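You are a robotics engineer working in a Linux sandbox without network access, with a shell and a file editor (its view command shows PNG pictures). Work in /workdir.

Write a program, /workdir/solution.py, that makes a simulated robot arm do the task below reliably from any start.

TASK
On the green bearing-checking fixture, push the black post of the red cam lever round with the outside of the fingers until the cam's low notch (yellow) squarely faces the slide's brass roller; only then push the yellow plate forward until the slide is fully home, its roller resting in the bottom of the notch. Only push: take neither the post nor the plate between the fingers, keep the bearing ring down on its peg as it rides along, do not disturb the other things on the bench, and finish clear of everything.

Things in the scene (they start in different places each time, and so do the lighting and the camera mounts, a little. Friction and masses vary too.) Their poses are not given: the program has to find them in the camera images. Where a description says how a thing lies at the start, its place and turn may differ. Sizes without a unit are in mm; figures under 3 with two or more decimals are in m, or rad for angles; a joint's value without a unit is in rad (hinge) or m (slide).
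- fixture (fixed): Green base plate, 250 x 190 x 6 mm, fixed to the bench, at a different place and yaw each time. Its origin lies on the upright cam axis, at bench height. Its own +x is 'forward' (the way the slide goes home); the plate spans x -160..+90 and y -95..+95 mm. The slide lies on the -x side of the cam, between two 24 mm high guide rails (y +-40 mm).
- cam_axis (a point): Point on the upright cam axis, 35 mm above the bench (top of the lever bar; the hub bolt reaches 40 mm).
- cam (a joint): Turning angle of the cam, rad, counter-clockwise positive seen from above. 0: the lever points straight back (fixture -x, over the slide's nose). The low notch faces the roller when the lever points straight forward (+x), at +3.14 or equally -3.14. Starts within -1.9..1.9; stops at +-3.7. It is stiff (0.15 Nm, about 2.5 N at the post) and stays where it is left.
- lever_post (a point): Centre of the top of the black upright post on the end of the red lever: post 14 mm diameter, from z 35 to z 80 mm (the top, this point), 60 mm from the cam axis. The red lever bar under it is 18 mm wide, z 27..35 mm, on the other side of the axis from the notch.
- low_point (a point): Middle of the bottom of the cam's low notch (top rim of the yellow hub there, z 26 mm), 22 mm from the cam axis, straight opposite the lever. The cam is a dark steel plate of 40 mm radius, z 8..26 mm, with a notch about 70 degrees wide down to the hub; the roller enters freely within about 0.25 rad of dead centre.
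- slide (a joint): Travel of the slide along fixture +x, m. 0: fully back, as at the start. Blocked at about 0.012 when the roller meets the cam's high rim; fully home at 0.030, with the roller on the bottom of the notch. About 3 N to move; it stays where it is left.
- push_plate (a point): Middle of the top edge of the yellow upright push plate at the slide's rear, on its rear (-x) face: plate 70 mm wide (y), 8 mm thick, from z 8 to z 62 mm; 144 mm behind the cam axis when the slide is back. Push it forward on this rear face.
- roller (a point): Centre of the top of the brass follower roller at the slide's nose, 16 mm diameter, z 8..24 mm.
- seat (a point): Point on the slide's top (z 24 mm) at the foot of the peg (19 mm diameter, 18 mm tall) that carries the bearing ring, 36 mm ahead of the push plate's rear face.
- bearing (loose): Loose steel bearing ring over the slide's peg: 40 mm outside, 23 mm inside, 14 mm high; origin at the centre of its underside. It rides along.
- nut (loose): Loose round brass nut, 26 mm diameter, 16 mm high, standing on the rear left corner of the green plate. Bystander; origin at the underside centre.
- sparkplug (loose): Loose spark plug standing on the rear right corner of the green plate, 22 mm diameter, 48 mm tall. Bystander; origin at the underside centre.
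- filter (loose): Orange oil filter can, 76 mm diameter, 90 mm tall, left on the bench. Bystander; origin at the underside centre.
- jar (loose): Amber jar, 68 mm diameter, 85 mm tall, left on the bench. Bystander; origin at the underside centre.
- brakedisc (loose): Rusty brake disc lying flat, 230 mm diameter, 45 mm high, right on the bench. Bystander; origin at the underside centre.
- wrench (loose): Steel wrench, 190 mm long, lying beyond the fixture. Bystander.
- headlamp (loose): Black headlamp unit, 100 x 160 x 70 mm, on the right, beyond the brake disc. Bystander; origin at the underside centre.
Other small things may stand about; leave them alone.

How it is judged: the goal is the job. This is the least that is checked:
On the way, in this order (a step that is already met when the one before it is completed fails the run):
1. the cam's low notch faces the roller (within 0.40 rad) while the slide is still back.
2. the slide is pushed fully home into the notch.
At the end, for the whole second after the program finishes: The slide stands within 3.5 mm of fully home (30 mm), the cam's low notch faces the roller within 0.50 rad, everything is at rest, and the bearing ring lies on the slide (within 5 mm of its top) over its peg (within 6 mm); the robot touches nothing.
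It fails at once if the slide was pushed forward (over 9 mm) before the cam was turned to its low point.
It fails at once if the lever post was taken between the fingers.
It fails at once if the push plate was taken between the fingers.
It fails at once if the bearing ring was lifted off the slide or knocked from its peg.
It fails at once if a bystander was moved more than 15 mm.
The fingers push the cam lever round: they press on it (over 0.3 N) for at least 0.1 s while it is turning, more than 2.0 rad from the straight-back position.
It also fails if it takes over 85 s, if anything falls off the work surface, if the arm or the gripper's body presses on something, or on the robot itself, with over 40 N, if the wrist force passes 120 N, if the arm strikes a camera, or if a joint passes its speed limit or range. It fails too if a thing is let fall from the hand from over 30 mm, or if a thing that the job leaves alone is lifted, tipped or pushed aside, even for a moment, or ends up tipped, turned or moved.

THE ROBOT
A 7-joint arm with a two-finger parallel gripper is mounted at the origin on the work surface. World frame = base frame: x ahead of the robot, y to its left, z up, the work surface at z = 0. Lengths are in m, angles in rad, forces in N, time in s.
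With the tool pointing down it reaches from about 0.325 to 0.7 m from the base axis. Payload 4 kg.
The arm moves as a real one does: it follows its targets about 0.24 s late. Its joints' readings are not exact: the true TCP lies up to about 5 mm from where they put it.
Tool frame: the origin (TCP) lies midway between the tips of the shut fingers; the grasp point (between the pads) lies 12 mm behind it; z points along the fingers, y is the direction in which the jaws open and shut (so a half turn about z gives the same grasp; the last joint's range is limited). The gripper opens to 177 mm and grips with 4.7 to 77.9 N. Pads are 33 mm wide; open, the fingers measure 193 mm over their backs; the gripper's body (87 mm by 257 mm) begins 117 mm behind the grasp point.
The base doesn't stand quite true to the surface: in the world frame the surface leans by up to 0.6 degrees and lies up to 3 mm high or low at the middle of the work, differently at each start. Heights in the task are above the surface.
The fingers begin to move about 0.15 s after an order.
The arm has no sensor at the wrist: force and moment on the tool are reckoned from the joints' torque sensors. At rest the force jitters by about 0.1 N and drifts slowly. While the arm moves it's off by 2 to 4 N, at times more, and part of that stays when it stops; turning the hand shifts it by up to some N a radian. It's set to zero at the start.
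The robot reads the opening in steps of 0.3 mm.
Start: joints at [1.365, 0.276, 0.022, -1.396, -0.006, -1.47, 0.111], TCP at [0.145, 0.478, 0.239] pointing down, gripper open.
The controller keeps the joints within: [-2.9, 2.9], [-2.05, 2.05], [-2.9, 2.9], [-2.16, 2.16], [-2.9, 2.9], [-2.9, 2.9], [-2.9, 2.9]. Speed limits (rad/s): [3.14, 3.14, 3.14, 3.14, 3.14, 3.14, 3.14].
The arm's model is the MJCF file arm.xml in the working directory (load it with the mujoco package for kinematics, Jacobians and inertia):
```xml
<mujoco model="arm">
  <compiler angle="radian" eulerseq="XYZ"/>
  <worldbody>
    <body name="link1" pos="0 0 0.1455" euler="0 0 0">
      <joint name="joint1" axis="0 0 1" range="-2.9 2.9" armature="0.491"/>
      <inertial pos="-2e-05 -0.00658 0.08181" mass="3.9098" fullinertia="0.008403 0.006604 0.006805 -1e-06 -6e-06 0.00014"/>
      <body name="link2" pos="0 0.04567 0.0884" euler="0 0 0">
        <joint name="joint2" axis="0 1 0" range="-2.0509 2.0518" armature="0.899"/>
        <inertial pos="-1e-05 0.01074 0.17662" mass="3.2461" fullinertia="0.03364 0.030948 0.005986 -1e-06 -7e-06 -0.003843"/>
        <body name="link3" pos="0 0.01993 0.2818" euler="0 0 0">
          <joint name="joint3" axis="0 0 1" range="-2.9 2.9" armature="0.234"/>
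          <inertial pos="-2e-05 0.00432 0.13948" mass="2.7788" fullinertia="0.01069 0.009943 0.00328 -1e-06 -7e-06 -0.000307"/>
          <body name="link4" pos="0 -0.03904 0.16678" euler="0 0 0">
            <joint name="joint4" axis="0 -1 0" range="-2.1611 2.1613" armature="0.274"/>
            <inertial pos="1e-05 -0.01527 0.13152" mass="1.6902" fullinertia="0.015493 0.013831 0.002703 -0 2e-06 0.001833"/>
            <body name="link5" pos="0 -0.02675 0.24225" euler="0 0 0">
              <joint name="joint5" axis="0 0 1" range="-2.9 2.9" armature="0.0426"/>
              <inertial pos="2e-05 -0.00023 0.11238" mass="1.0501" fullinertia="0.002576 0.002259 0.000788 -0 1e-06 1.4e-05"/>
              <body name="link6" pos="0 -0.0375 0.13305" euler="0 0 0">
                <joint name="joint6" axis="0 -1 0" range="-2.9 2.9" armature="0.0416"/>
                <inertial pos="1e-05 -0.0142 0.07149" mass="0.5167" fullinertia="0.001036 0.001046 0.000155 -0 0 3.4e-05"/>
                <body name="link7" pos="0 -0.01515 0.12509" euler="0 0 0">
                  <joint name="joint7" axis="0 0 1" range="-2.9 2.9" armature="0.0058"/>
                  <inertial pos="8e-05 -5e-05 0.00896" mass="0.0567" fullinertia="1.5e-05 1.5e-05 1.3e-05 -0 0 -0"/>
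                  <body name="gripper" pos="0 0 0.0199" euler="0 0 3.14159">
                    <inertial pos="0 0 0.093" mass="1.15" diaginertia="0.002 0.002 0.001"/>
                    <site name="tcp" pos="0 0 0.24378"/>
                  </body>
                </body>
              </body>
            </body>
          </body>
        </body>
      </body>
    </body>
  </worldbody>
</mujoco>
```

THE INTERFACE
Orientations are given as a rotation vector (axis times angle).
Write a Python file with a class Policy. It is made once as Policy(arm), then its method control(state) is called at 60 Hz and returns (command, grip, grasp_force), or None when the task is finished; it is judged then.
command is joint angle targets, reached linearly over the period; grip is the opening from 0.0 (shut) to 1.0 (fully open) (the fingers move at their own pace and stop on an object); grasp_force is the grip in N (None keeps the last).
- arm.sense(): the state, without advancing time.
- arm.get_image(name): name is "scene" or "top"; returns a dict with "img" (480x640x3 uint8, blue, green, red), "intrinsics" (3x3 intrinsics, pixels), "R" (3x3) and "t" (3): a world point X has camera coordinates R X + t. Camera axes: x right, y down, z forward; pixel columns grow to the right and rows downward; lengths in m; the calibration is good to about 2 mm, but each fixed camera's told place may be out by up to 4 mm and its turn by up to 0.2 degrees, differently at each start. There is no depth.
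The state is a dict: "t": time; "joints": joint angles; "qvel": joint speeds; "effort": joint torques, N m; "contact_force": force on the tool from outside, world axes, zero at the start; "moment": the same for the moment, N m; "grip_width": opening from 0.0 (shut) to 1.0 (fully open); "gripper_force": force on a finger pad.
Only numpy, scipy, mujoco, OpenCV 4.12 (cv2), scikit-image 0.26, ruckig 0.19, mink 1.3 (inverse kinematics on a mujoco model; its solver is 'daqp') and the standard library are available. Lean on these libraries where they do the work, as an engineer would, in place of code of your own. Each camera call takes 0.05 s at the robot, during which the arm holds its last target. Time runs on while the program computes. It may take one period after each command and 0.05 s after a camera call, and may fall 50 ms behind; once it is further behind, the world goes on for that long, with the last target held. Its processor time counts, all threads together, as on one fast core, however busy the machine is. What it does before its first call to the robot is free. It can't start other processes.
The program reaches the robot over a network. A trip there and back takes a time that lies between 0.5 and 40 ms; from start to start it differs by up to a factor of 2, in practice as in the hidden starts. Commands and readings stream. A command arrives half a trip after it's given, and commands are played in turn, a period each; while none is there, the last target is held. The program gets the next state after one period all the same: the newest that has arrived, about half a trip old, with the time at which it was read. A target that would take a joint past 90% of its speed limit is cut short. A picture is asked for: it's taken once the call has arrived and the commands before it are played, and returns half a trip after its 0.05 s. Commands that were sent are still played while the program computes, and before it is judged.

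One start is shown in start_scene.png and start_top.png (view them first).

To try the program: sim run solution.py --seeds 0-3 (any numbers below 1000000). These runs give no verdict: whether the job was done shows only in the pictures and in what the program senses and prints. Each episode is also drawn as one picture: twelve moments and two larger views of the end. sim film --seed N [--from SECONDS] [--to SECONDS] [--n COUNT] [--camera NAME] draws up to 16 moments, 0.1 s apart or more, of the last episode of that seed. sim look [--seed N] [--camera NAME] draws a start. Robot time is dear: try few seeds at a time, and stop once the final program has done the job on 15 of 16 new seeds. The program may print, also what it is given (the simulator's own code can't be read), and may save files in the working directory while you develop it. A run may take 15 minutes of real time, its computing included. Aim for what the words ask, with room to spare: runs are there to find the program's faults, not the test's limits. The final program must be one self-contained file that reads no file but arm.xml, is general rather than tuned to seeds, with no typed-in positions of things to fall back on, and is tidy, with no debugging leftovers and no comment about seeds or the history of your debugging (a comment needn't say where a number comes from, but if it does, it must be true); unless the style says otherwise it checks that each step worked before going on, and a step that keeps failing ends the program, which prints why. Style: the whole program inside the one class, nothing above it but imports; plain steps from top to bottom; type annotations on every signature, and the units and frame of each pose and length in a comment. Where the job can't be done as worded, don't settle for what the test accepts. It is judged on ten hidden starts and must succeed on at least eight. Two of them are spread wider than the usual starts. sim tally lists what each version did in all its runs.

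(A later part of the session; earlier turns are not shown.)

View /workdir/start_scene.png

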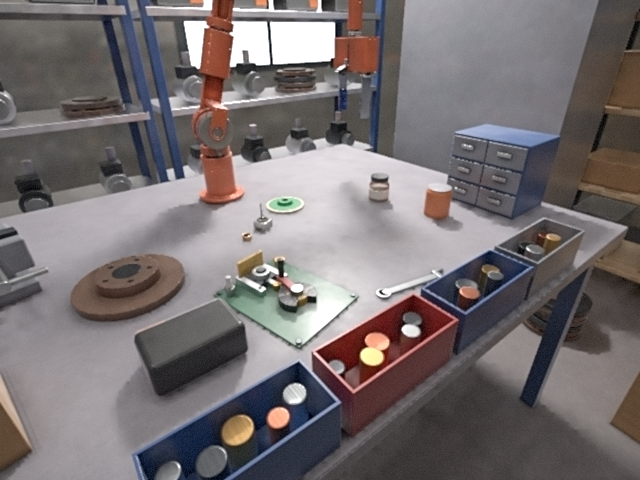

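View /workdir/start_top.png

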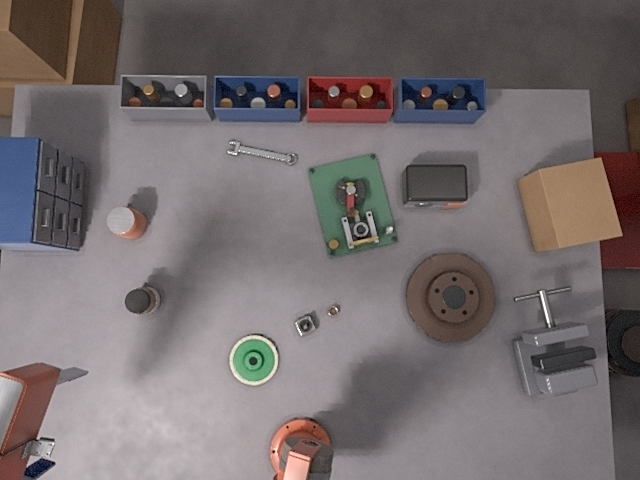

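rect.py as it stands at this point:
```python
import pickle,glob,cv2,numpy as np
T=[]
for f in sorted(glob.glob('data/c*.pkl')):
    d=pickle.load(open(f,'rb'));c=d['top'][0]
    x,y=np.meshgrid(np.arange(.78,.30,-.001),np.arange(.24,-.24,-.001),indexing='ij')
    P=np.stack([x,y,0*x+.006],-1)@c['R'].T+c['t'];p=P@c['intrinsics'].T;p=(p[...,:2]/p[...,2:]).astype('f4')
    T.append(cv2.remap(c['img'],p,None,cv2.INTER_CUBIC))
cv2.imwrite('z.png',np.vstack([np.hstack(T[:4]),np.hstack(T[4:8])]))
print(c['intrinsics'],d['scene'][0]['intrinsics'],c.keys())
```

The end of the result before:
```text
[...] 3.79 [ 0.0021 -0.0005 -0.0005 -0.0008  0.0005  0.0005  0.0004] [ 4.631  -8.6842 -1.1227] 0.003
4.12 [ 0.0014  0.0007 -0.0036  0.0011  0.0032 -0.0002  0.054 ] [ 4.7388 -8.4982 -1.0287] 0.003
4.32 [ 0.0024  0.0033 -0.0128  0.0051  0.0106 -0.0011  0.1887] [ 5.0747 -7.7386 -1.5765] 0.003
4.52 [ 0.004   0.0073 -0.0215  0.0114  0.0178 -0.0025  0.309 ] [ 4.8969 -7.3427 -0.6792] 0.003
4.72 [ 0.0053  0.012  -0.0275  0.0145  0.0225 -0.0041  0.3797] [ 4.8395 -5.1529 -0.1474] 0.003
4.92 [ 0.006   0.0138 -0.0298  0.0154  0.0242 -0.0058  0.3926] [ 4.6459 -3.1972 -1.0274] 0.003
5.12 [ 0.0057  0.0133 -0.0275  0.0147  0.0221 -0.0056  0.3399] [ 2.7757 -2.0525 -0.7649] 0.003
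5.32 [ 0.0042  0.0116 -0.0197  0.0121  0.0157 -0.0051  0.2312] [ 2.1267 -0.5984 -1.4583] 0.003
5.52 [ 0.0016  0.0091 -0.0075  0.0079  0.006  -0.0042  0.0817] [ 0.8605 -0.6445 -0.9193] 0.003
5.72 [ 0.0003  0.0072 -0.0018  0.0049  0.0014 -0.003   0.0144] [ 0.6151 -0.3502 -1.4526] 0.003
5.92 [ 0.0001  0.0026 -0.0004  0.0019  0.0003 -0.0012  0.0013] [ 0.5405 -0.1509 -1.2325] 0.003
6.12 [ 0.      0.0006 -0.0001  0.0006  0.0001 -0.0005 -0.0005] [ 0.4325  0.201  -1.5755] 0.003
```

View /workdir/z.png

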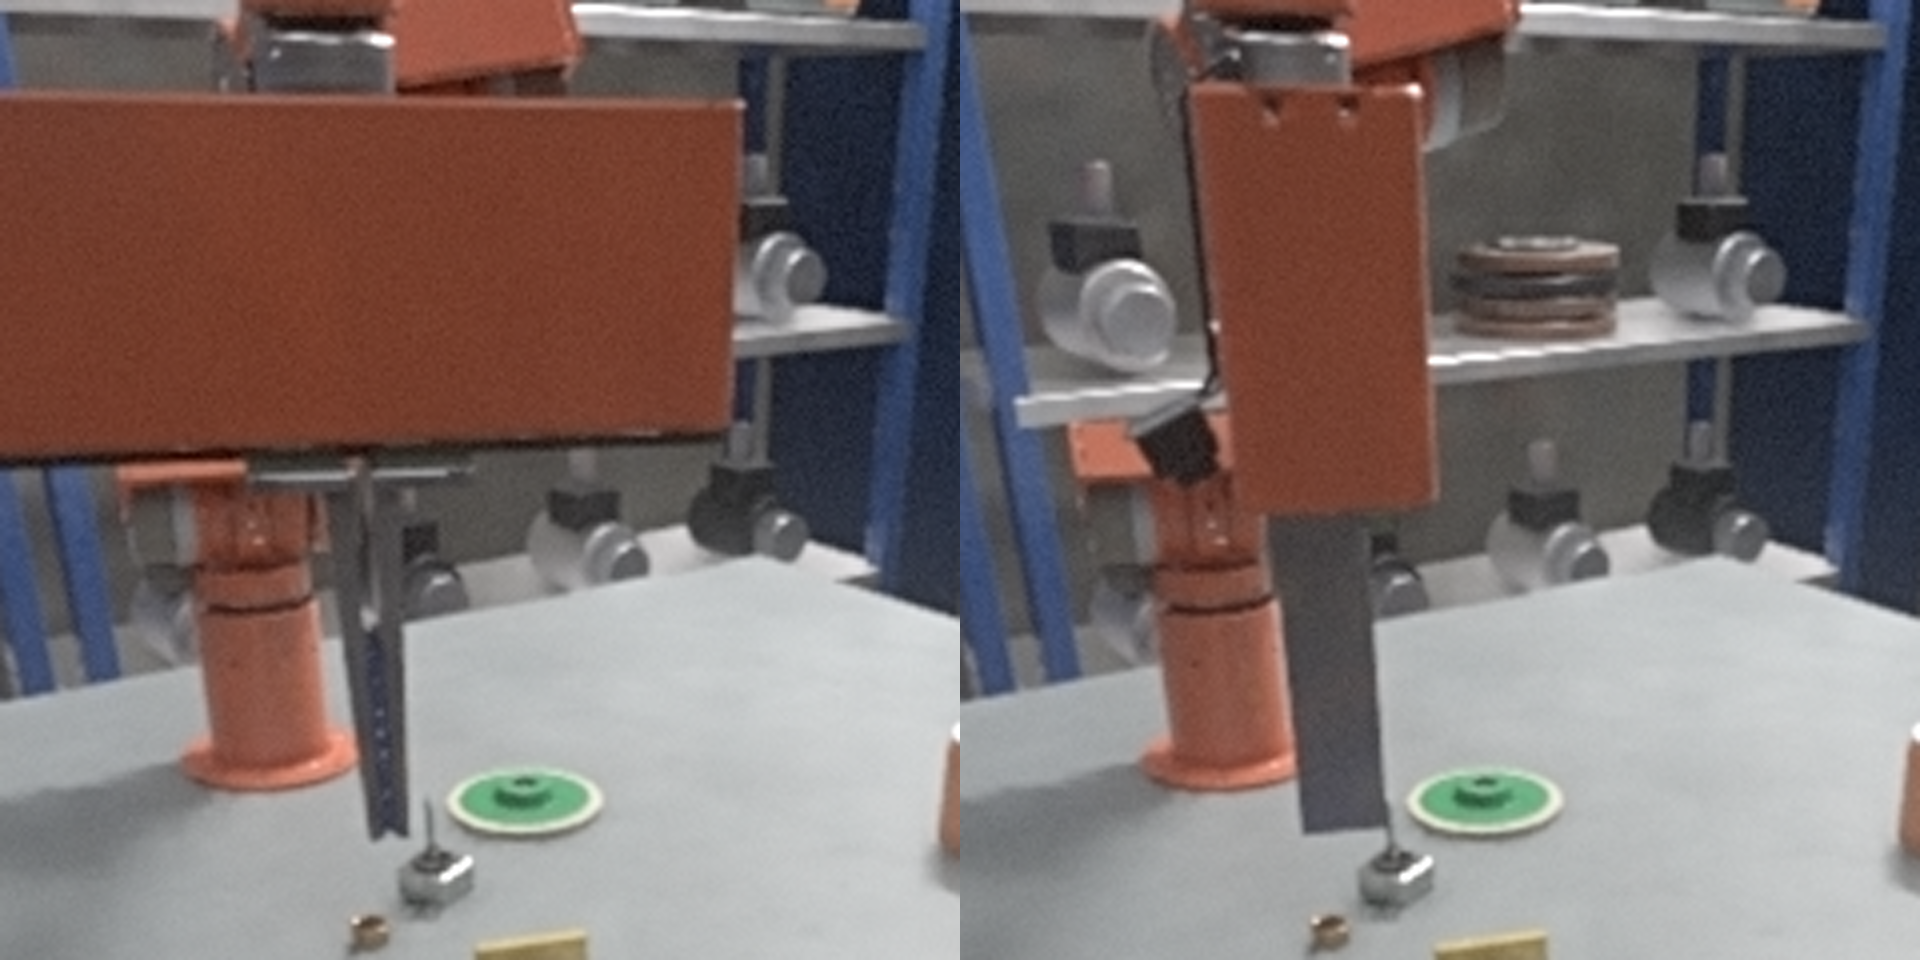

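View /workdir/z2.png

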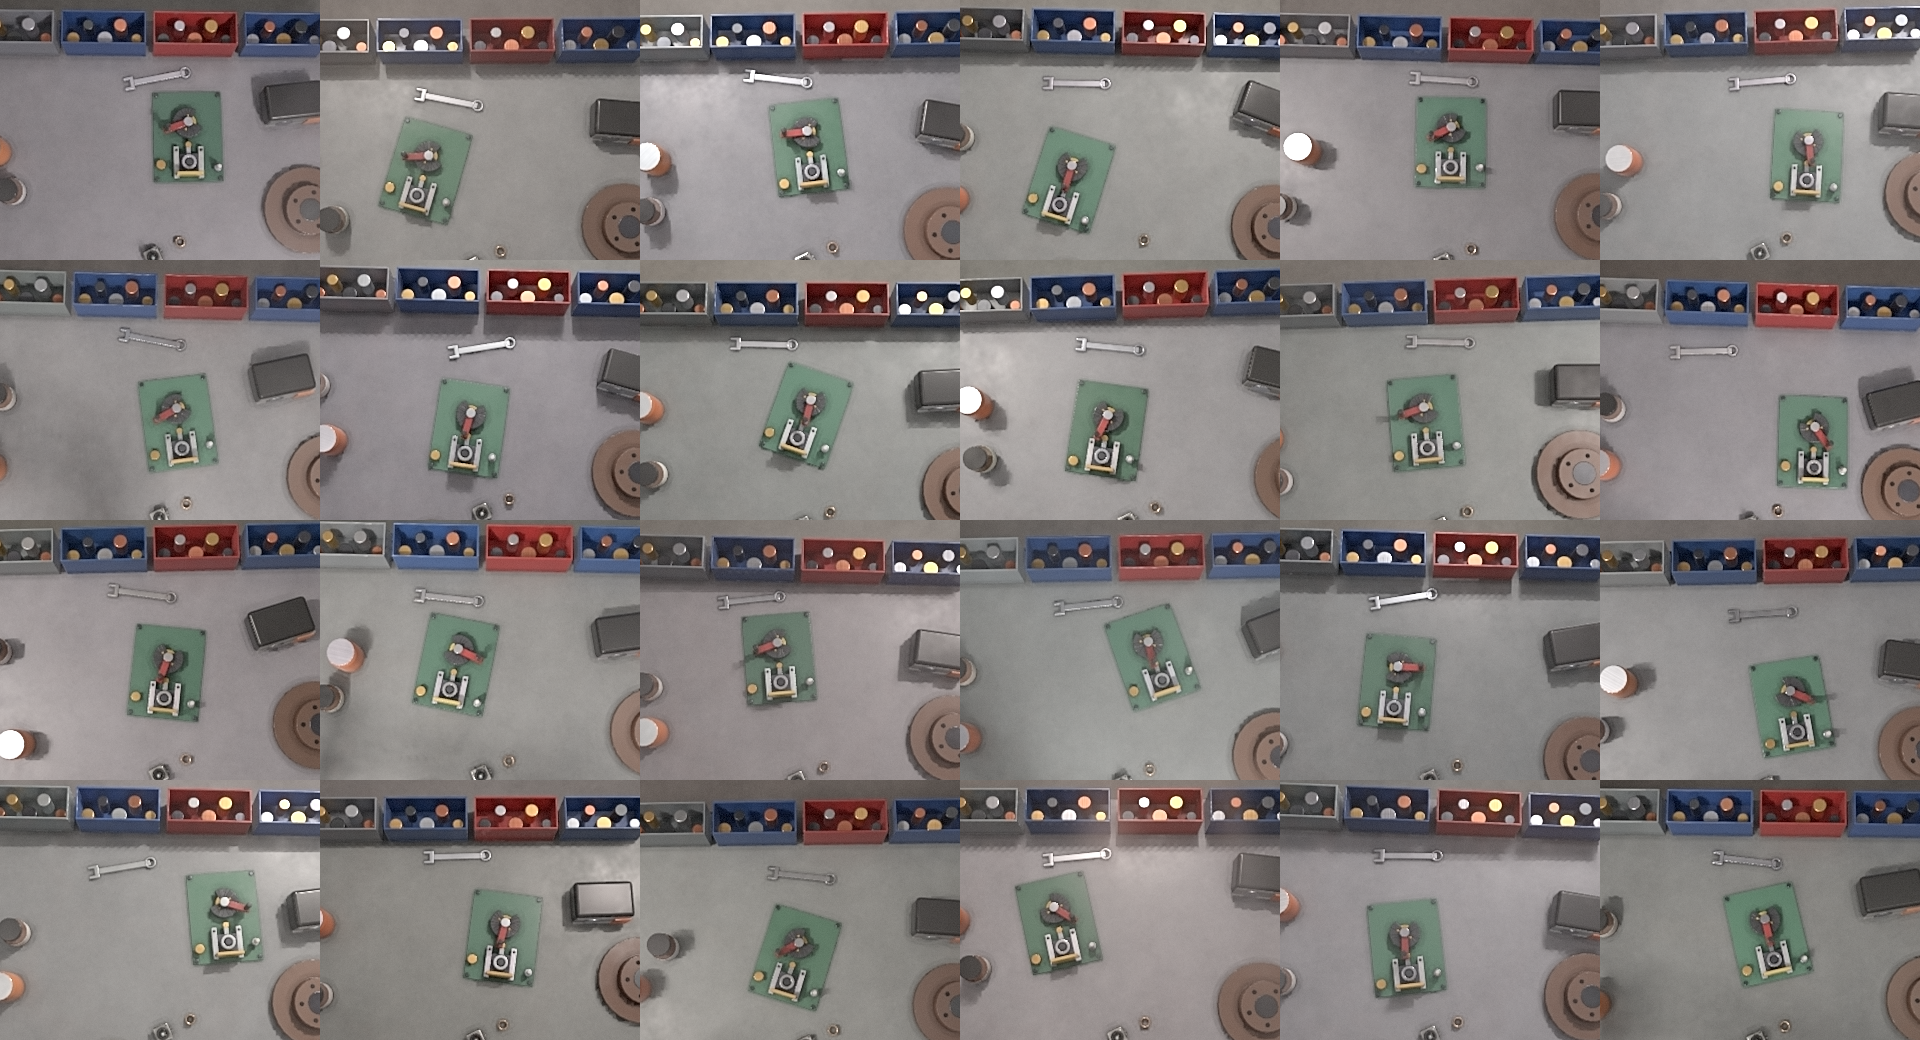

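```bash
cd /workdir; cat > solution.py <<'E'
from collections.abc import Callable, Generator
from typing import Any

import cv2
import mink
import mujoco
import numpy as np
import ruckig
from scipy.ndimage import map_coordinates
from scipy.optimize import least_squares


class Policy:
    """Turns the cam to its low point, then pushes the slide home, with the back of a shut finger.

    Units are m, rad, s and N throughout.
    World frame: the robot's base, z up from the bench.
    Fixture frame: origin on the cam axis at bench height, +x the way the slide goes home, z up.
    A hand pose is (x, y, z, yaw): the TCP and the heading of the tool's x axis, in the world frame.
    The backs of the fingers face a quarter turn either side of that heading.
    Every motion is a generator that yields one set of joint targets per control period.
    """

    # The fixture: m, fixture frame.
    BASE_SIZE = np.array([0.250, 0.190])
    BASE_CENTRE_X = -0.035
    BASE_TOP_Z = 0.006
    LEVER_TOP_Z = 0.035
    POST_ORBIT = 0.060
    POST_RADIUS = 0.007
    PLATE_REAR_X = -0.144
    PLATE_THICKNESS = 0.008
    PLATE_TOP_Z = 0.062
    SLIDE_STROKE = 0.030

    # The robot.
    PERIOD = 1 / 60  # s
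    GRIP_FORCE = 30.0  # N, holds the empty fingers shut
    FINGER_BACK = 0.009  # m along tool y, from the TCP to where a shut finger's back pushes
    HAND_LENGTH = 0.389  # m along tool z, from the wrist to the TCP
    UPRIGHT_REACH = 0.70  # m from the base axis; further out the hand leans
    MAX_TWIST = 2.65  # rad between the hand's heading and its bearing from the base

    # The pushes.
    TRAVEL_Z = 0.170  # m, world, TCP height over everything near the fixture
    POST_PUSH_Z = 0.054  # m, world, TCP height between the lever bar and the top of the post
    PLATE_PUSH_Z = 0.040  # m, world, TCP height between the rails and the top of the push plate
    STAND_OFF = 0.020  # m, gap between finger and part while the hand goes down or up
    OVERTRAVEL = 0.015  # m, fixture +x, how far past home the finger may feel for the stop
    STOP_FORCE = 13.0  # N, the slide has met its stop
    BUMP_FORCE = 25.0  # N, the hand has met something that it should not push
    CAM_TOLERANCE = 0.06  # rad from dead centre
    SLIDE_TOLERANCE = 0.0025  # m short of home
    CAM_TRIES = 4
    SLIDE_TRIES = 2

    def __init__(self, arm: Any) -> None:
        model = mujoco.MjModel.from_xml_path("arm.xml")
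        self.kinematics = mink.Configuration(model)
        self.hand_task = mink.FrameTask("tcp", "site", position_cost=1.0, orientation_cost=1.0)
        # Holding joint 3 at zero takes up the spare freedom and keeps the elbow upright.
        self.elbow_task = mink.PostureTask(model, cost=[0, 0, 0.1, 0, 0, 0, 0])
        self.elbow_task.set_target(np.zeros(7))
        self.joint_limits = [mink.ConfigurationLimit(model)]
        self.arm = arm
        self.state = arm.sense()
        self.parked = np.array(self.state["joints"])  # rad, out of the top camera's way
        self.target = self.parked.copy()  # rad, the last joint targets
        self.pose = np.zeros(4)  # the last hand pose solved for, world
        self.origin = np.zeros(2)  # m, world (x, y) of the cam axis, set by locate_fixture
        self.yaw = 0.0  # rad, world heading of fixture +x, set by locate_fixture
        self.steps = self.job()

    def control(self, state: dict[str, Any]) -> tuple[np.ndarray, float, float] | None:
        self.state = state
        try:
            self.target = next(self.steps)
        except StopIteration:
            return None
        except RuntimeError as reason:
            print(f"Stopped: {reason}")
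            return None
        return self.target, 0.0, self.GRIP_FORCE

    # ---- The job ----

    def job(self) -> Generator[np.ndarray, None, None]:
        view = self.look()
        self.locate_fixture(view)
        plate_back = self.plate_position(view)  # m, fixture x
        yield from self.turn_cam(self.cam_angle(view))
        yield from self.send_slide_home(plate_back)
        print("Done: the slide is home in the notch and the arm is parked.")

    def turn_cam(self, angle: float) -> Generator[np.ndarray, None, None]:
        """Push the cam from `angle` (rad) the short way to its low point; look, and correct."""
        goal = np.copysign(np.pi, angle)
        aim = goal
        for _ in range(self.CAM_TRIES):
            unhindered = yield from self.push_post(angle, aim, np.sign(goal - angle))
            error = self.wrap(self.cam_angle(self.look()) - goal)
            print(f"Cam pushed from {angle:+.2f} rad to {error:+.3f} rad off its low point.")
            if abs(error) < self.CAM_TOLERANCE:
                return
            angle = goal + error
            if unhindered:  # The miss is then the offset between camera and arm: aim off for it.
                aim = np.clip(aim - error, goal - 0.25, goal + 0.25)
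        raise RuntimeError("the notch does not face the roller, so the slide was left back.")

    def send_slide_home(self, plate_back: float) -> Generator[np.ndarray, None, None]:
        """Push until the stop is felt and a full stroke from `plate_back` (m, fixture x) is seen."""
        travel = 0.0  # m, fixture +x
        for _ in range(self.SLIDE_TRIES):
            stop_felt = yield from self.push_plate(travel)
            travel = self.plate_position(self.look()) - plate_back
            print(f"Slide pushed to {travel * 1000:.1f} mm; stop felt: {stop_felt}.")
            if stop_felt and travel > self.SLIDE_STROKE - self.SLIDE_TOLERANCE:
                return
        raise RuntimeError("the slide was not both felt and seen to be home.")

    def push_post(self, start: float, end: float, sense: float) -> Generator[np.ndarray, None, bool]:
        """Push the post between two cam angles (rad), then park; False if the hand bumped.

        `sense` is +1 for counter-clockwise and -1 for clockwise.
        """
        # Either finger will do: take the one that twists the wrist least over the arc.
        bearing = np.arctan2(self.origin[1], self.origin[0])
        flip = np.pi * np.round((bearing - self.yaw - (start + end) / 2) / np.pi)

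        def behind_post(angle: float, gap: float) -> np.ndarray:
            """World hand pose with a finger's back `gap` (m) from the post at cam `angle` (rad)."""
            post = self.to_world(-self.POST_ORBIT * np.cos(angle), -self.POST_ORBIT * np.sin(angle))
            twist = self.yaw + angle + flip - np.arctan2(post[1], post[0])
            face = self.yaw + angle + np.clip(twist, -self.MAX_TWIST, self.MAX_TWIST) - twist
            ahead = sense * np.array([np.sin(face), -np.cos(face)])
            tcp = post - ahead * (self.POST_RADIUS + self.FINGER_BACK + gap)
            return np.array([*tcp, self.POST_PUSH_Z, face + flip])

        def arc(share: float) -> np.ndarray:
            return behind_post(start + share * (end - start), 0.0)

        unhindered = yield from self.come_down(behind_post(start, self.STAND_OFF))
        if unhindered:
            # The arc begins short of the post, so that it runs forwards even for a small nudge.
            start -= sense * self.STAND_OFF / self.POST_ORBIT
            yield from self.move_straight(arc(0.0), 0.05)
            length = self.POST_ORBIT * abs(end - start)  # m
            unhindered = yield from self.follow(arc, length, 0.04, self.BUMP_FORCE)
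            if unhindered:
                yield from self.wait(0.6)
            face = self.pose[3] - flip  # rad, world
            back = -sense * self.STAND_OFF * np.array([np.sin(face), -np.cos(face), 0, 0])
            yield from self.move_straight(self.pose + back, 0.06)
        yield from self.park()
        return unhindered

    def push_plate(self, travel: float) -> Generator[np.ndarray, None, bool]:
        """Push the slide on from `travel` (m, fixture +x), then park; True if a stop was felt."""
        bearing = np.arctan2(self.origin[1], self.origin[0])
        heading = bearing + self.wrap(2 * (self.yaw + np.pi / 2 - bearing)) / 2  # rad, world

        def against_plate(slide: float) -> np.ndarray:
            """World hand pose with a finger's back on the push plate at travel `slide` (m)."""
            tcp = self.to_world(self.PLATE_REAR_X - self.FINGER_BACK + slide, 0.0)
            return np.array([*tcp, self.PLATE_PUSH_Z, heading])

        stop_felt = False
        ready = against_plate(travel - self.STAND_OFF)
        if (yield from self.come_down(ready)):
            past_home = against_plate(self.SLIDE_STROKE + self.OVERTRAVEL)
            stop_felt = not (yield from self.move_straight(past_home, 0.012, self.STOP_FORCE))
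            yield from self.move_straight(ready, 0.08)
        yield from self.park()
        return stop_felt

    # ---- Seeing ----

    def look(self) -> dict[str, np.ndarray]:
        """The top camera's view, averaged over three pictures against noise."""
        views = [self.arm.get_image("top") for _ in range(3)]
        return {**views[0], "img": np.mean([v["img"] for v in views], axis=0, dtype=np.float32)}

    def locate_fixture(self, view: dict[str, np.ndarray]) -> None:
        """Set the fixture's world origin (m) and yaw (rad) from the outline of its green base."""
        outline = self.base_outline(view)  # m, world
        centre, size, degrees = cv2.minAreaRect(outline)
        guess = [*centre, np.radians(degrees) + (np.pi / 2 if size[0] < size[1] else 0.0), 0.0]

        def misfit(fit: np.ndarray) -> np.ndarray:
            """Distances (m) of the outline from a base at world (x, y, yaw), grown by a margin."""
            local = (outline - fit[:2]) @ self.rotation(fit[2])
            return np.max(np.abs(local) - self.BASE_SIZE / 2, axis=1) - fit[3]

        fit = least_squares(misfit, guess, loss="cauchy", f_scale=0.001).x
        # The outline looks the same after a half turn; the push plate tells which end is the rear.
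        for yaw in (fit[2], fit[2] + np.pi):
            self.yaw = self.wrap(yaw)
            self.origin = fit[:2] - self.rotation(yaw) @ [self.BASE_CENTRE_X, 0.0]
            if self.plate_profile(view)[1].max() > self.MIN_COLOUR:
                return
        raise RuntimeError("there is no yellow push plate at either end of the green base.")

    def base_outline(self, view: dict[str, np.ndarray]) -> np.ndarray:
        """World (x, y) points (m) round the green patch that best matches the base in size."""
        grid = np.moveaxis(np.mgrid[0.1:1.0:0.002, -0.6:0.6:0.002], 0, -1)  # m, world
        blue, green, red = self.colours(view, grid, self.BASE_TOP_Z)
        greenness = cv2.GaussianBlur((green - (red + blue) / 2) / (red + green + blue + 1), (0, 0), 1)
        greenness -= np.median(greenness)
        best, best_mismatch = None, 0.020  # m
        for level in (0.03, 0.045, 0.06):
            mask = (greenness > level).astype(np.uint8)
            for contour in cv2.findContours(mask, cv2.RETR_EXTERNAL, cv2.CHAIN_APPROX_NONE)[0]:
                outline = grid[contour[:, 0, 1], contour[:, 0, 0]].astype(np.float32)
                size = sorted(cv2.minAreaRect(outline)[1], reverse=True)
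                mismatch = np.abs(size - self.BASE_SIZE).max()
                if mismatch < best_mismatch:
                    best, best_mismatch = outline, mismatch
        if best is None:
            raise RuntimeError("the green base of the fixture is not in view.")
        return best

    def cam_angle(self, view: dict[str, np.ndarray]) -> float:
        """The cam's angle (rad): the direction from its axis in which the red lever lies."""
        angles = np.arange(-4.0, 4.0, 0.01)  # overlaps itself, so the lever is never cut in two
        radii = np.arange(0.024, 0.051, 0.002)[:, None]  # m, between the hub bolt and the post
        spokes = self.to_world(-radii * np.cos(angles), -radii * np.sin(angles))
        blue, green, red = self.colours(view, spokes, self.LEVER_TOP_Z)
        redness = np.maximum(red - green - np.maximum(green - blue, 0), 0).mean(axis=0)
        reddest = angles[np.argmax(redness * (np.abs(angles) <= np.pi))]
        near = np.abs(angles - reddest) < 0.8
        return self.wrap(self.peak_centre(angles[near], redness[near], "red lever"))

    def plate_position(self, view: dict[str, np.ndarray]) -> float:
        """Fixture x (m) of the middle of the yellow push plate."""
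        return self.peak_centre(*self.plate_profile(view), "yellow push plate")

    def plate_profile(self, view: dict[str, np.ndarray]) -> tuple[np.ndarray, np.ndarray]:
        """Places (m, fixture x) along the push plate's track, and how yellow each one is."""
        along = self.PLATE_REAR_X + np.arange(-0.015, self.SLIDE_STROKE + 0.025, 0.0005)
        across = np.arange(-0.024, 0.025, 0.002)[:, None]  # m, fixture y
        blue, green, red = self.colours(view, self.to_world(along, across), self.PLATE_TOP_Z)
        return along, np.median(np.minimum(red, green) - blue, axis=0)

    def peak_centre(self, places: np.ndarray, strength: np.ndarray, name: str) -> float:
        """The centroid of the upper half of a colour profile, in the units of `places`."""
        if strength.max() < self.MIN_COLOUR:
            raise RuntimeError(f"the {name} is not in view.")
        return float(np.average(places, weights=np.maximum(strength - strength.max() / 2, 0)))

    @staticmethod
    def colours(view: dict[str, np.ndarray], points: np.ndarray, height: float) -> np.ndarray:
        """Blue, green and red as seen at a grid of world (x, y) `points` at z = `height` (m)."""
        camera = np.insert(points, 2, height, axis=-1) @ view["R"].T + view["t"]
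        pixels = camera @ view["intrinsics"].T
        pixels = (pixels[..., :2] / pixels[..., 2:]).astype(np.float32)
        return np.moveaxis(cv2.remap(view["img"], pixels, None, cv2.INTER_LINEAR), -1, 0)

    # ---- Moving ----

    def come_down(self, pose: np.ndarray) -> Generator[np.ndarray, None, bool]:
        """Swing over a world hand pose and descend to it; False if the hand bumped."""
        above = np.array([*pose[:2], self.TRAVEL_Z, pose[3]])
        yield from self.swing(self.solve(above))
        yield from self.wait(0.3)
        return (yield from self.move_straight(pose, 0.08, self.BUMP_FORCE))

    def park(self) -> Generator[np.ndarray, None, None]:
        """Rise straight up and swing out of the camera's way."""
        yield from self.move_straight(np.array([*self.pose[:2], self.TRAVEL_Z, self.pose[3]]), 0.2)
        yield from self.swing(self.parked)
        yield from self.wait(0.2)

    def swing(self, joints: np.ndarray) -> Generator[np.ndarray, None, None]:
        """Move in joint space to `joints` (rad)."""
        start = self.target
        for share in self.timing(np.abs(joints - start).max(), 1.4, 3.0):
            yield start + share * (joints - start)

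    def move_straight(
        self, pose: np.ndarray, speed: float, force_limit: float = np.inf
    ) -> Generator[np.ndarray, None, bool]:
        """Go straight to a world hand pose at `speed` (m/s); False if `force_limit` (N) stops it."""
        start = self.pose

        def line(share: float) -> np.ndarray:
            return start + share * (pose - start)

        return (yield from self.follow(line, np.linalg.norm((pose - start)[:3]), speed, force_limit))

    def follow(
        self, path: Callable[[float], np.ndarray], length: float, speed: float, force_limit: float
    ) -> Generator[np.ndarray, None, bool]:
        """Follow the world hand poses path(0..1), `length` (m) long, at `speed` (m/s).

        Stops early, returning False, once the force on the tool has changed by `force_limit` (N).
        """
        unloaded = np.array(self.state["contact_force"])
        for share in self.timing(length, speed, 0.5):
            if np.linalg.norm(self.state["contact_force"] - unloaded) > force_limit:
                return False
            yield self.solve(path(share))
        return True

    def wait(self, seconds: float) -> Generator[np.ndarray, None, None]:
        """Hold the targets while the arm catches up with them."""
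        for _ in range(round(seconds / self.PERIOD)):
            yield self.target

    def timing(self, distance: float, speed: float, acceleration: float) -> list[float]:
        """The share of a smooth rest-to-rest move (m or rad) that is done after each period."""
        distance = max(distance, 1e-6)
        move = ruckig.InputParameter(1)
        move.current_position = [0.0]
        move.target_position = [distance]
        move.max_velocity = [speed]
        move.max_acceleration = [acceleration]
        move.max_jerk = [10 * acceleration]
        trajectory = ruckig.Trajectory(1)
        ruckig.Ruckig(1).calculate(move, trajectory)
        times = np.append(np.arange(0, trajectory.duration, self.PERIOD), trajectory.duration)
        return [trajectory.at_time(t)[0][0] / distance for t in times[1:]]

    def solve(self, pose: np.ndarray) -> np.ndarray:
        """Joint angles (rad) for a world hand pose, with the fingers down or leaning outwards."""
        reach = np.linalg.norm(pose[:2])  # m from the base axis
        lean = np.arcsin(max(reach - self.UPRIGHT_REACH, 0.0) / self.HAND_LENGTH)
        outwards = mink.SO3.exp(lean * np.array([pose[1], -pose[0], 0.0]) / reach)
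        rotation = outwards @ mink.SO3.from_rpy_radians(np.pi, 0.0, pose[3])
        self.hand_task.set_target(mink.SE3.from_rotation_and_translation(rotation, pose[:3]))
        # Seeding the first and last joints picks the turn of the wrist that is within its range.
        bearing = np.arctan2(pose[1], pose[0])
        self.kinematics.update(np.array([bearing, *self.target[1:6], bearing - pose[3]]))
        tasks = [self.hand_task, self.elbow_task]
        for _ in range(50):
            step = mink.solve_ik(self.kinematics, tasks, 1.0, "daqp", 1e-4, limits=self.joint_limits)
            self.kinematics.integrate_inplace(step, 1.0)
            if np.abs(step).max() < 1e-3:
                break
        self.pose = pose
        return self.kinematics.q

    # ---- Plane geometry ----

    def to_world(self, x: np.ndarray | float, y: np.ndarray | float) -> np.ndarray:
        """World (x, y), along the last axis, of points given in the fixture frame (m)."""
        return self.origin + np.stack(np.broadcast_arrays(x, y), axis=-1) @ self.rotation(self.yaw).T

    @staticmethod
    def rotation(angle: float) -> np.ndarray:
        """The matrix of a counter-clockwise turn by `angle` (rad)."""
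        return np.array([[np.cos(angle), -np.sin(angle)], [np.sin(angle), np.cos(angle)]])

    @staticmethod
    def wrap(angle: float) -> float:
        """The same direction within -pi..pi (rad)."""
        return (angle + np.pi) % (2 * np.pi) - np.pi
E
python - <<'E'
s=open('solution.py').read()
s=s.replace("from scipy.ndimage import map_coordinates\n","").replace("    PLATE_THICKNESS = 0.008\n","")
s=s.replace("    CAM_TOLERANCE = 0.06","\n    # The checks.\n    MIN_COLOUR = 25.0  # levels out of 255 by which red or yellow must stand out\n    CAM_TOLERANCE = 0.06")
a=s.index("        def behind_post");b=s.index("            length = self.POST_ORBIT")
s=s[:a]+'''        def arc(share: float) -> np.ndarray:
            """World hand pose with a finger's back on the post, `share` of the way round."""
            angle = start + share * (end - start)
            post = self.to_world(-self.POST_ORBIT * np.cos(angle), -self.POST_ORBIT * np.sin(angle))
            # The finger's back stays parallel to the lever as far as the wrist's range allows.
            twist = self.yaw + angle + flip - np.arctan2(post[1], post[0])
            face = self.yaw + angle + np.clip(twist, -self.MAX_TWIST, self.MAX_TWIST) - twist
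            ahead = sense * np.array([np.sin(face), -np.cos(face)])
            tcp = post - ahead * (self.POST_RADIUS + self.FINGER_BACK)
            return np.array([*tcp, self.POST_PUSH_Z, face + flip])

        unhindered = yield from self.come_down(arc(0.0))
        if unhindered:
'''+s[b:]
s=s.replace("        # Either finger will do","        start -= sense * self.STAND_OFF / self.POST_ORBIT  # come down short of the post\n        # Either finger will do")
s=s.replace("self.push_post(angle, aim, np.sign(goal - angle))","self.push_post(angle + aim_off, goal + aim_off, sense)")
s=s.replace("        aim = goal\n        for _ in range(self.CAM_TRIES):\n","        aim_off = 0.0  # rad\n        for _ in range(self.CAM_TRIES):\n            sense = np.sign(goal - angle)\n")
s=s.replace("aim = np.clip(aim - error, goal - 0.25, goal + 0.25)","aim_off = np.clip(aim_off - error, -0.2, 0.2)")
open('solution.py','w').write(s)
E
cat > vt.py <<'E'
import pickle,glob,cv2,numpy as np,time
from solution import Policy
D=[pickle.load(open(f,'rb')) for f in sorted(glob.glob('data/c*.pkl'))]
V=[d['top'][0] for d in D]+[{**D[1]['top'][0],'img':cv2.imread('pics/look_%d.png'%i)} for i in range(4,28)]
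class A:
    def sense(s):return D[0]['st']
    def get_image(s,n):return s.v
T=[]
for v in V:
    a=A();a.v=v;p=Policy(a);t=time.time();w=p.look();p.locate_fixture(w);an=p.cam_angle(w);t=time.time()-t
    o=p.base_outline(w)
    print(p.origin.round(4),round(p.yaw,3),'cam %.3f plate %.1f'%(an,p.plate_position(w)*1e3),'yel %.0f'%p.plate_profile(w)[1].max(),np.round(sorted(cv2.minAreaRect(o)[1]),4),'%.2fs'%t,end=' ')
    im=np.moveaxis(p.colours(w,p.to_world(np.arange(.08,-.08,-.0007)[:,None],np.arange(.08,-.08,-.0007)),.035),0,-1).astype('u1').copy()
    c=np.array([114.3,114.3]);cv2.line(im,tuple(c.astype(int)),tuple((c+86*np.array([np.sin(an),np.cos(an)])).astype(int)),(255,255,0));cv2.circle(im,(114,114),17,(255,0,0));T.append(im)
    p.origin=p.to_world(-.07,0.);p.yaw+=np.pi;print('wrong end %.0f'%p.plate_profile(w)[1].max())
cv2.imwrite('z.png',np.vstack([np.hstack(T[i:i+8]) for i in range(0,32,8)]))
E
python vt.py
cat > kt.py <<'E'
import pickle,glob,numpy as np,time,mujoco
from solution import Policy
st=pickle.load(open(sorted(glob.glob('data/c*.pkl'))[0],'rb'))['st']
class A:
    def sense(s):return st
m=mujoco.MjModel.from_xml_path('arm.xml');d=mujoco.MjData(m)
def fk(q): d.qpos[:]=q;mujoco.mj_kinematics(m,d);return d.site_xpos[0].copy()
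class P(Policy):
    e=0
    def solve(s,p):
        q=super().solve(p);s.e=max(s.e,np.linalg.norm(fk(q)-p[:3]));return q
    z=1
    def swing(s,j):
        for q in super().swing(j): s.z=min(s.z,fk(q)[2]);yield q
r=np.random.default_rng(0);R=[]
for i in range(60):
    p=P(A());p.origin=np.array([r.uniform(.48,.74),r.uniform(-.25,.25)]);p.yaw=r.uniform(-.8,.8);a=r.uniform(-1.9,1.9)*r.choice([1,.05]);Q=[p.target];t=time.process_time()
    for g in(p.push_post(a,np.copysign(np.pi,a),np.sign(a)),p.push_plate(0)):
        for q in g:p.target=q;Q.append(q)
    Q=np.array(Q);R.append([p.e*1e3,p.z,np.abs(np.diff(Q,axis=0)).max()*60,*np.abs(Q).max(0),len(Q)/60,(time.process_time()-t)/len(Q)*1e3])
np.set_printoptions(precision=3,suppress=True,linewidth=200);R=np.array(R);print(R.min(0));print(R.max(0))
E
python kt.py
```

View /workdir/z.png

```text
[0.6245 0.0574] 0.314 cam 0.101 plate -141.0 yel 55 [0.1926 0.2517] 0.05s wrong end 5
[ 0.6421 -0.0867] -0.286 cam 0.330 plate -141.9 yel 39 [0.1921 0.2517] 0.03s wrong end 3
[ 0.6397 -0.0927] -0.341 cam 1.471 plate -142.2 yel 57 [0.1909 0.2504] 0.04s wrong end 3
[ 0.6573 -0.0828] 0.054 cam 0.901 plate -141.7 yel 40 [0.1908 0.2519] 0.03s wrong end 1
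[ 0.5956 -0.0769] -0.295 cam 0.637 plate -141.7 yel 45 [0.1895 0.2501] 0.03s wrong end 3
[0.559  0.0307] -0.153 cam -0.701 plate -140.5 yel 49 [0.1924 0.2514] 0.03s wrong end 1
[ 0.6216 -0.1442] -0.085 cam -0.817 plate -142.3 yel 41 [0.1892 0.2493] 0.03s wrong end 5
[0.6439 0.1521] -0.189 cam -1.898 plate -140.8 yel 42 [0.1895 0.2484] 0.03s wrong end 1
[ 0.6861 -0.0947] 0.033 cam -1.201 plate -145.3 yel 51 [0.1914 0.2531] 0.03s wrong end 0
[0.5877 0.1151] -0.254 cam -1.262 plate -142.2 yel 36 [0.1925 0.2527] 0.03s wrong end 6
[ 0.6559 -0.0416] 0.125 cam -1.610 plate -142.3 yel 47 [0.1896 0.251 ] 0.03s wrong end 0
[0.5629 0.1055] -0.272 cam -0.004 plate -141.5 yel 45 [0.1898 0.2494] 0.03s wrong end 5
[ 0.6701 -0.051 ] -0.0 cam -1.092 plate -143.3 yel 39 [0.19  0.252] 0.03s wrong end 2
[ 0.6348 -0.1504] -0.051 cam 0.135 plate -141.8 yel 40 [0.1888 0.2486] 0.03s wrong end 2
[ 0.6139 -0.0644] 0.142 cam -1.120 plate -144.1 yel 40 [0.1909 0.2514] 0.03s wrong end 3
[0.5975 0.0032] -0.127 cam -0.138 plate -142.1 yel 41 [0.192  0.2532] 0.03s wrong end 0
[ 0.6331 -0.0496] -0.319 cam 0.083 plate -142.0 yel 44 [0.1897 0.2517] 0.04s wrong end 4
[0.5929 0.008 ] -0.13 cam -0.368 plate -145.3 yel 42 [0.1861 0.2495] 0.04s wrong end 4
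[0.6125 0.022 ] 0.108 cam -1.328 plate -142.6 yel 39 [0.191  0.2524] 0.03s wrong end 4
[ 0.564  -0.1656] -0.021 cam 0.626 plate -140.9 yel 50 [0.1901 0.2493] 0.04s wrong end 1
[ 0.6419 -0.0431] -0.083 cam -0.280 plate -146.3 yel 42 [0.1903 0.2519] 0.03s wrong end 3
[0.6634 0.038 ] -0.175 cam 1.248 plate -148.1 yel 54 [0.1879 0.2496] 0.03s wrong end 4
[0.6808 0.0417] 0.105 cam -1.235 plate -142.1 yel 41 [0.1863 0.2474] 0.04s wrong end 4
[ 0.6845 -0.0953] 0.345 cam -0.151 plate -145.2 yel 43 [0.1929 0.2538] 0.04s wrong end 3
[0.6125 0.0925] -0.06 cam 1.622 plate -143.1 yel 36 [0.1918 0.252 ] 0.03s wrong end 2
[ 0.5503 -0.1018] 0.175 cam 1.012 plate -142.0 yel 40 [0.1903 0.2502] 0.03s wrong end 2
[ 0.6861 -0.1918] 0.095 cam 1.200 plate -143.0 yel 44 [0.1899 0.2519] 0.03s wrong end 5
[ 0.6279 -0.0865] -0.11 cam -0.100 plate -141.4 yel 39 [0.1863 0.2496] 0.03s wrong end 6
[ 0.5724 -0.0193] -0.281 cam -0.793 plate -142.6 yel 40 [0.1913 0.2516] 0.03s wrong end 6
[0.663  0.1584] 0.252 cam 0.827 plate -142.8 yel 43 [0.1887 0.2538] 0.04s wrong end 6
[0.5981 0.074 ] 0.126 cam -0.058 plate -143.5 yel 38 [0.1858 0.2471] 0.03s wrong end 1
[ 0.6363 -0.0336] 0.24 cam -0.023 plate -145.6 yel 51 [0.1931 0.2537] 0.03s wrong end 4
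[ 0.     0.17   1.4    1.367  0.506  0.026  1.4    0.004  1.47   0.911 23.433  0.174]
[ 8.375  0.17   1.4    1.367  0.853  0.05   2.161  0.029  1.607  2.807 27.85   0.212]
```

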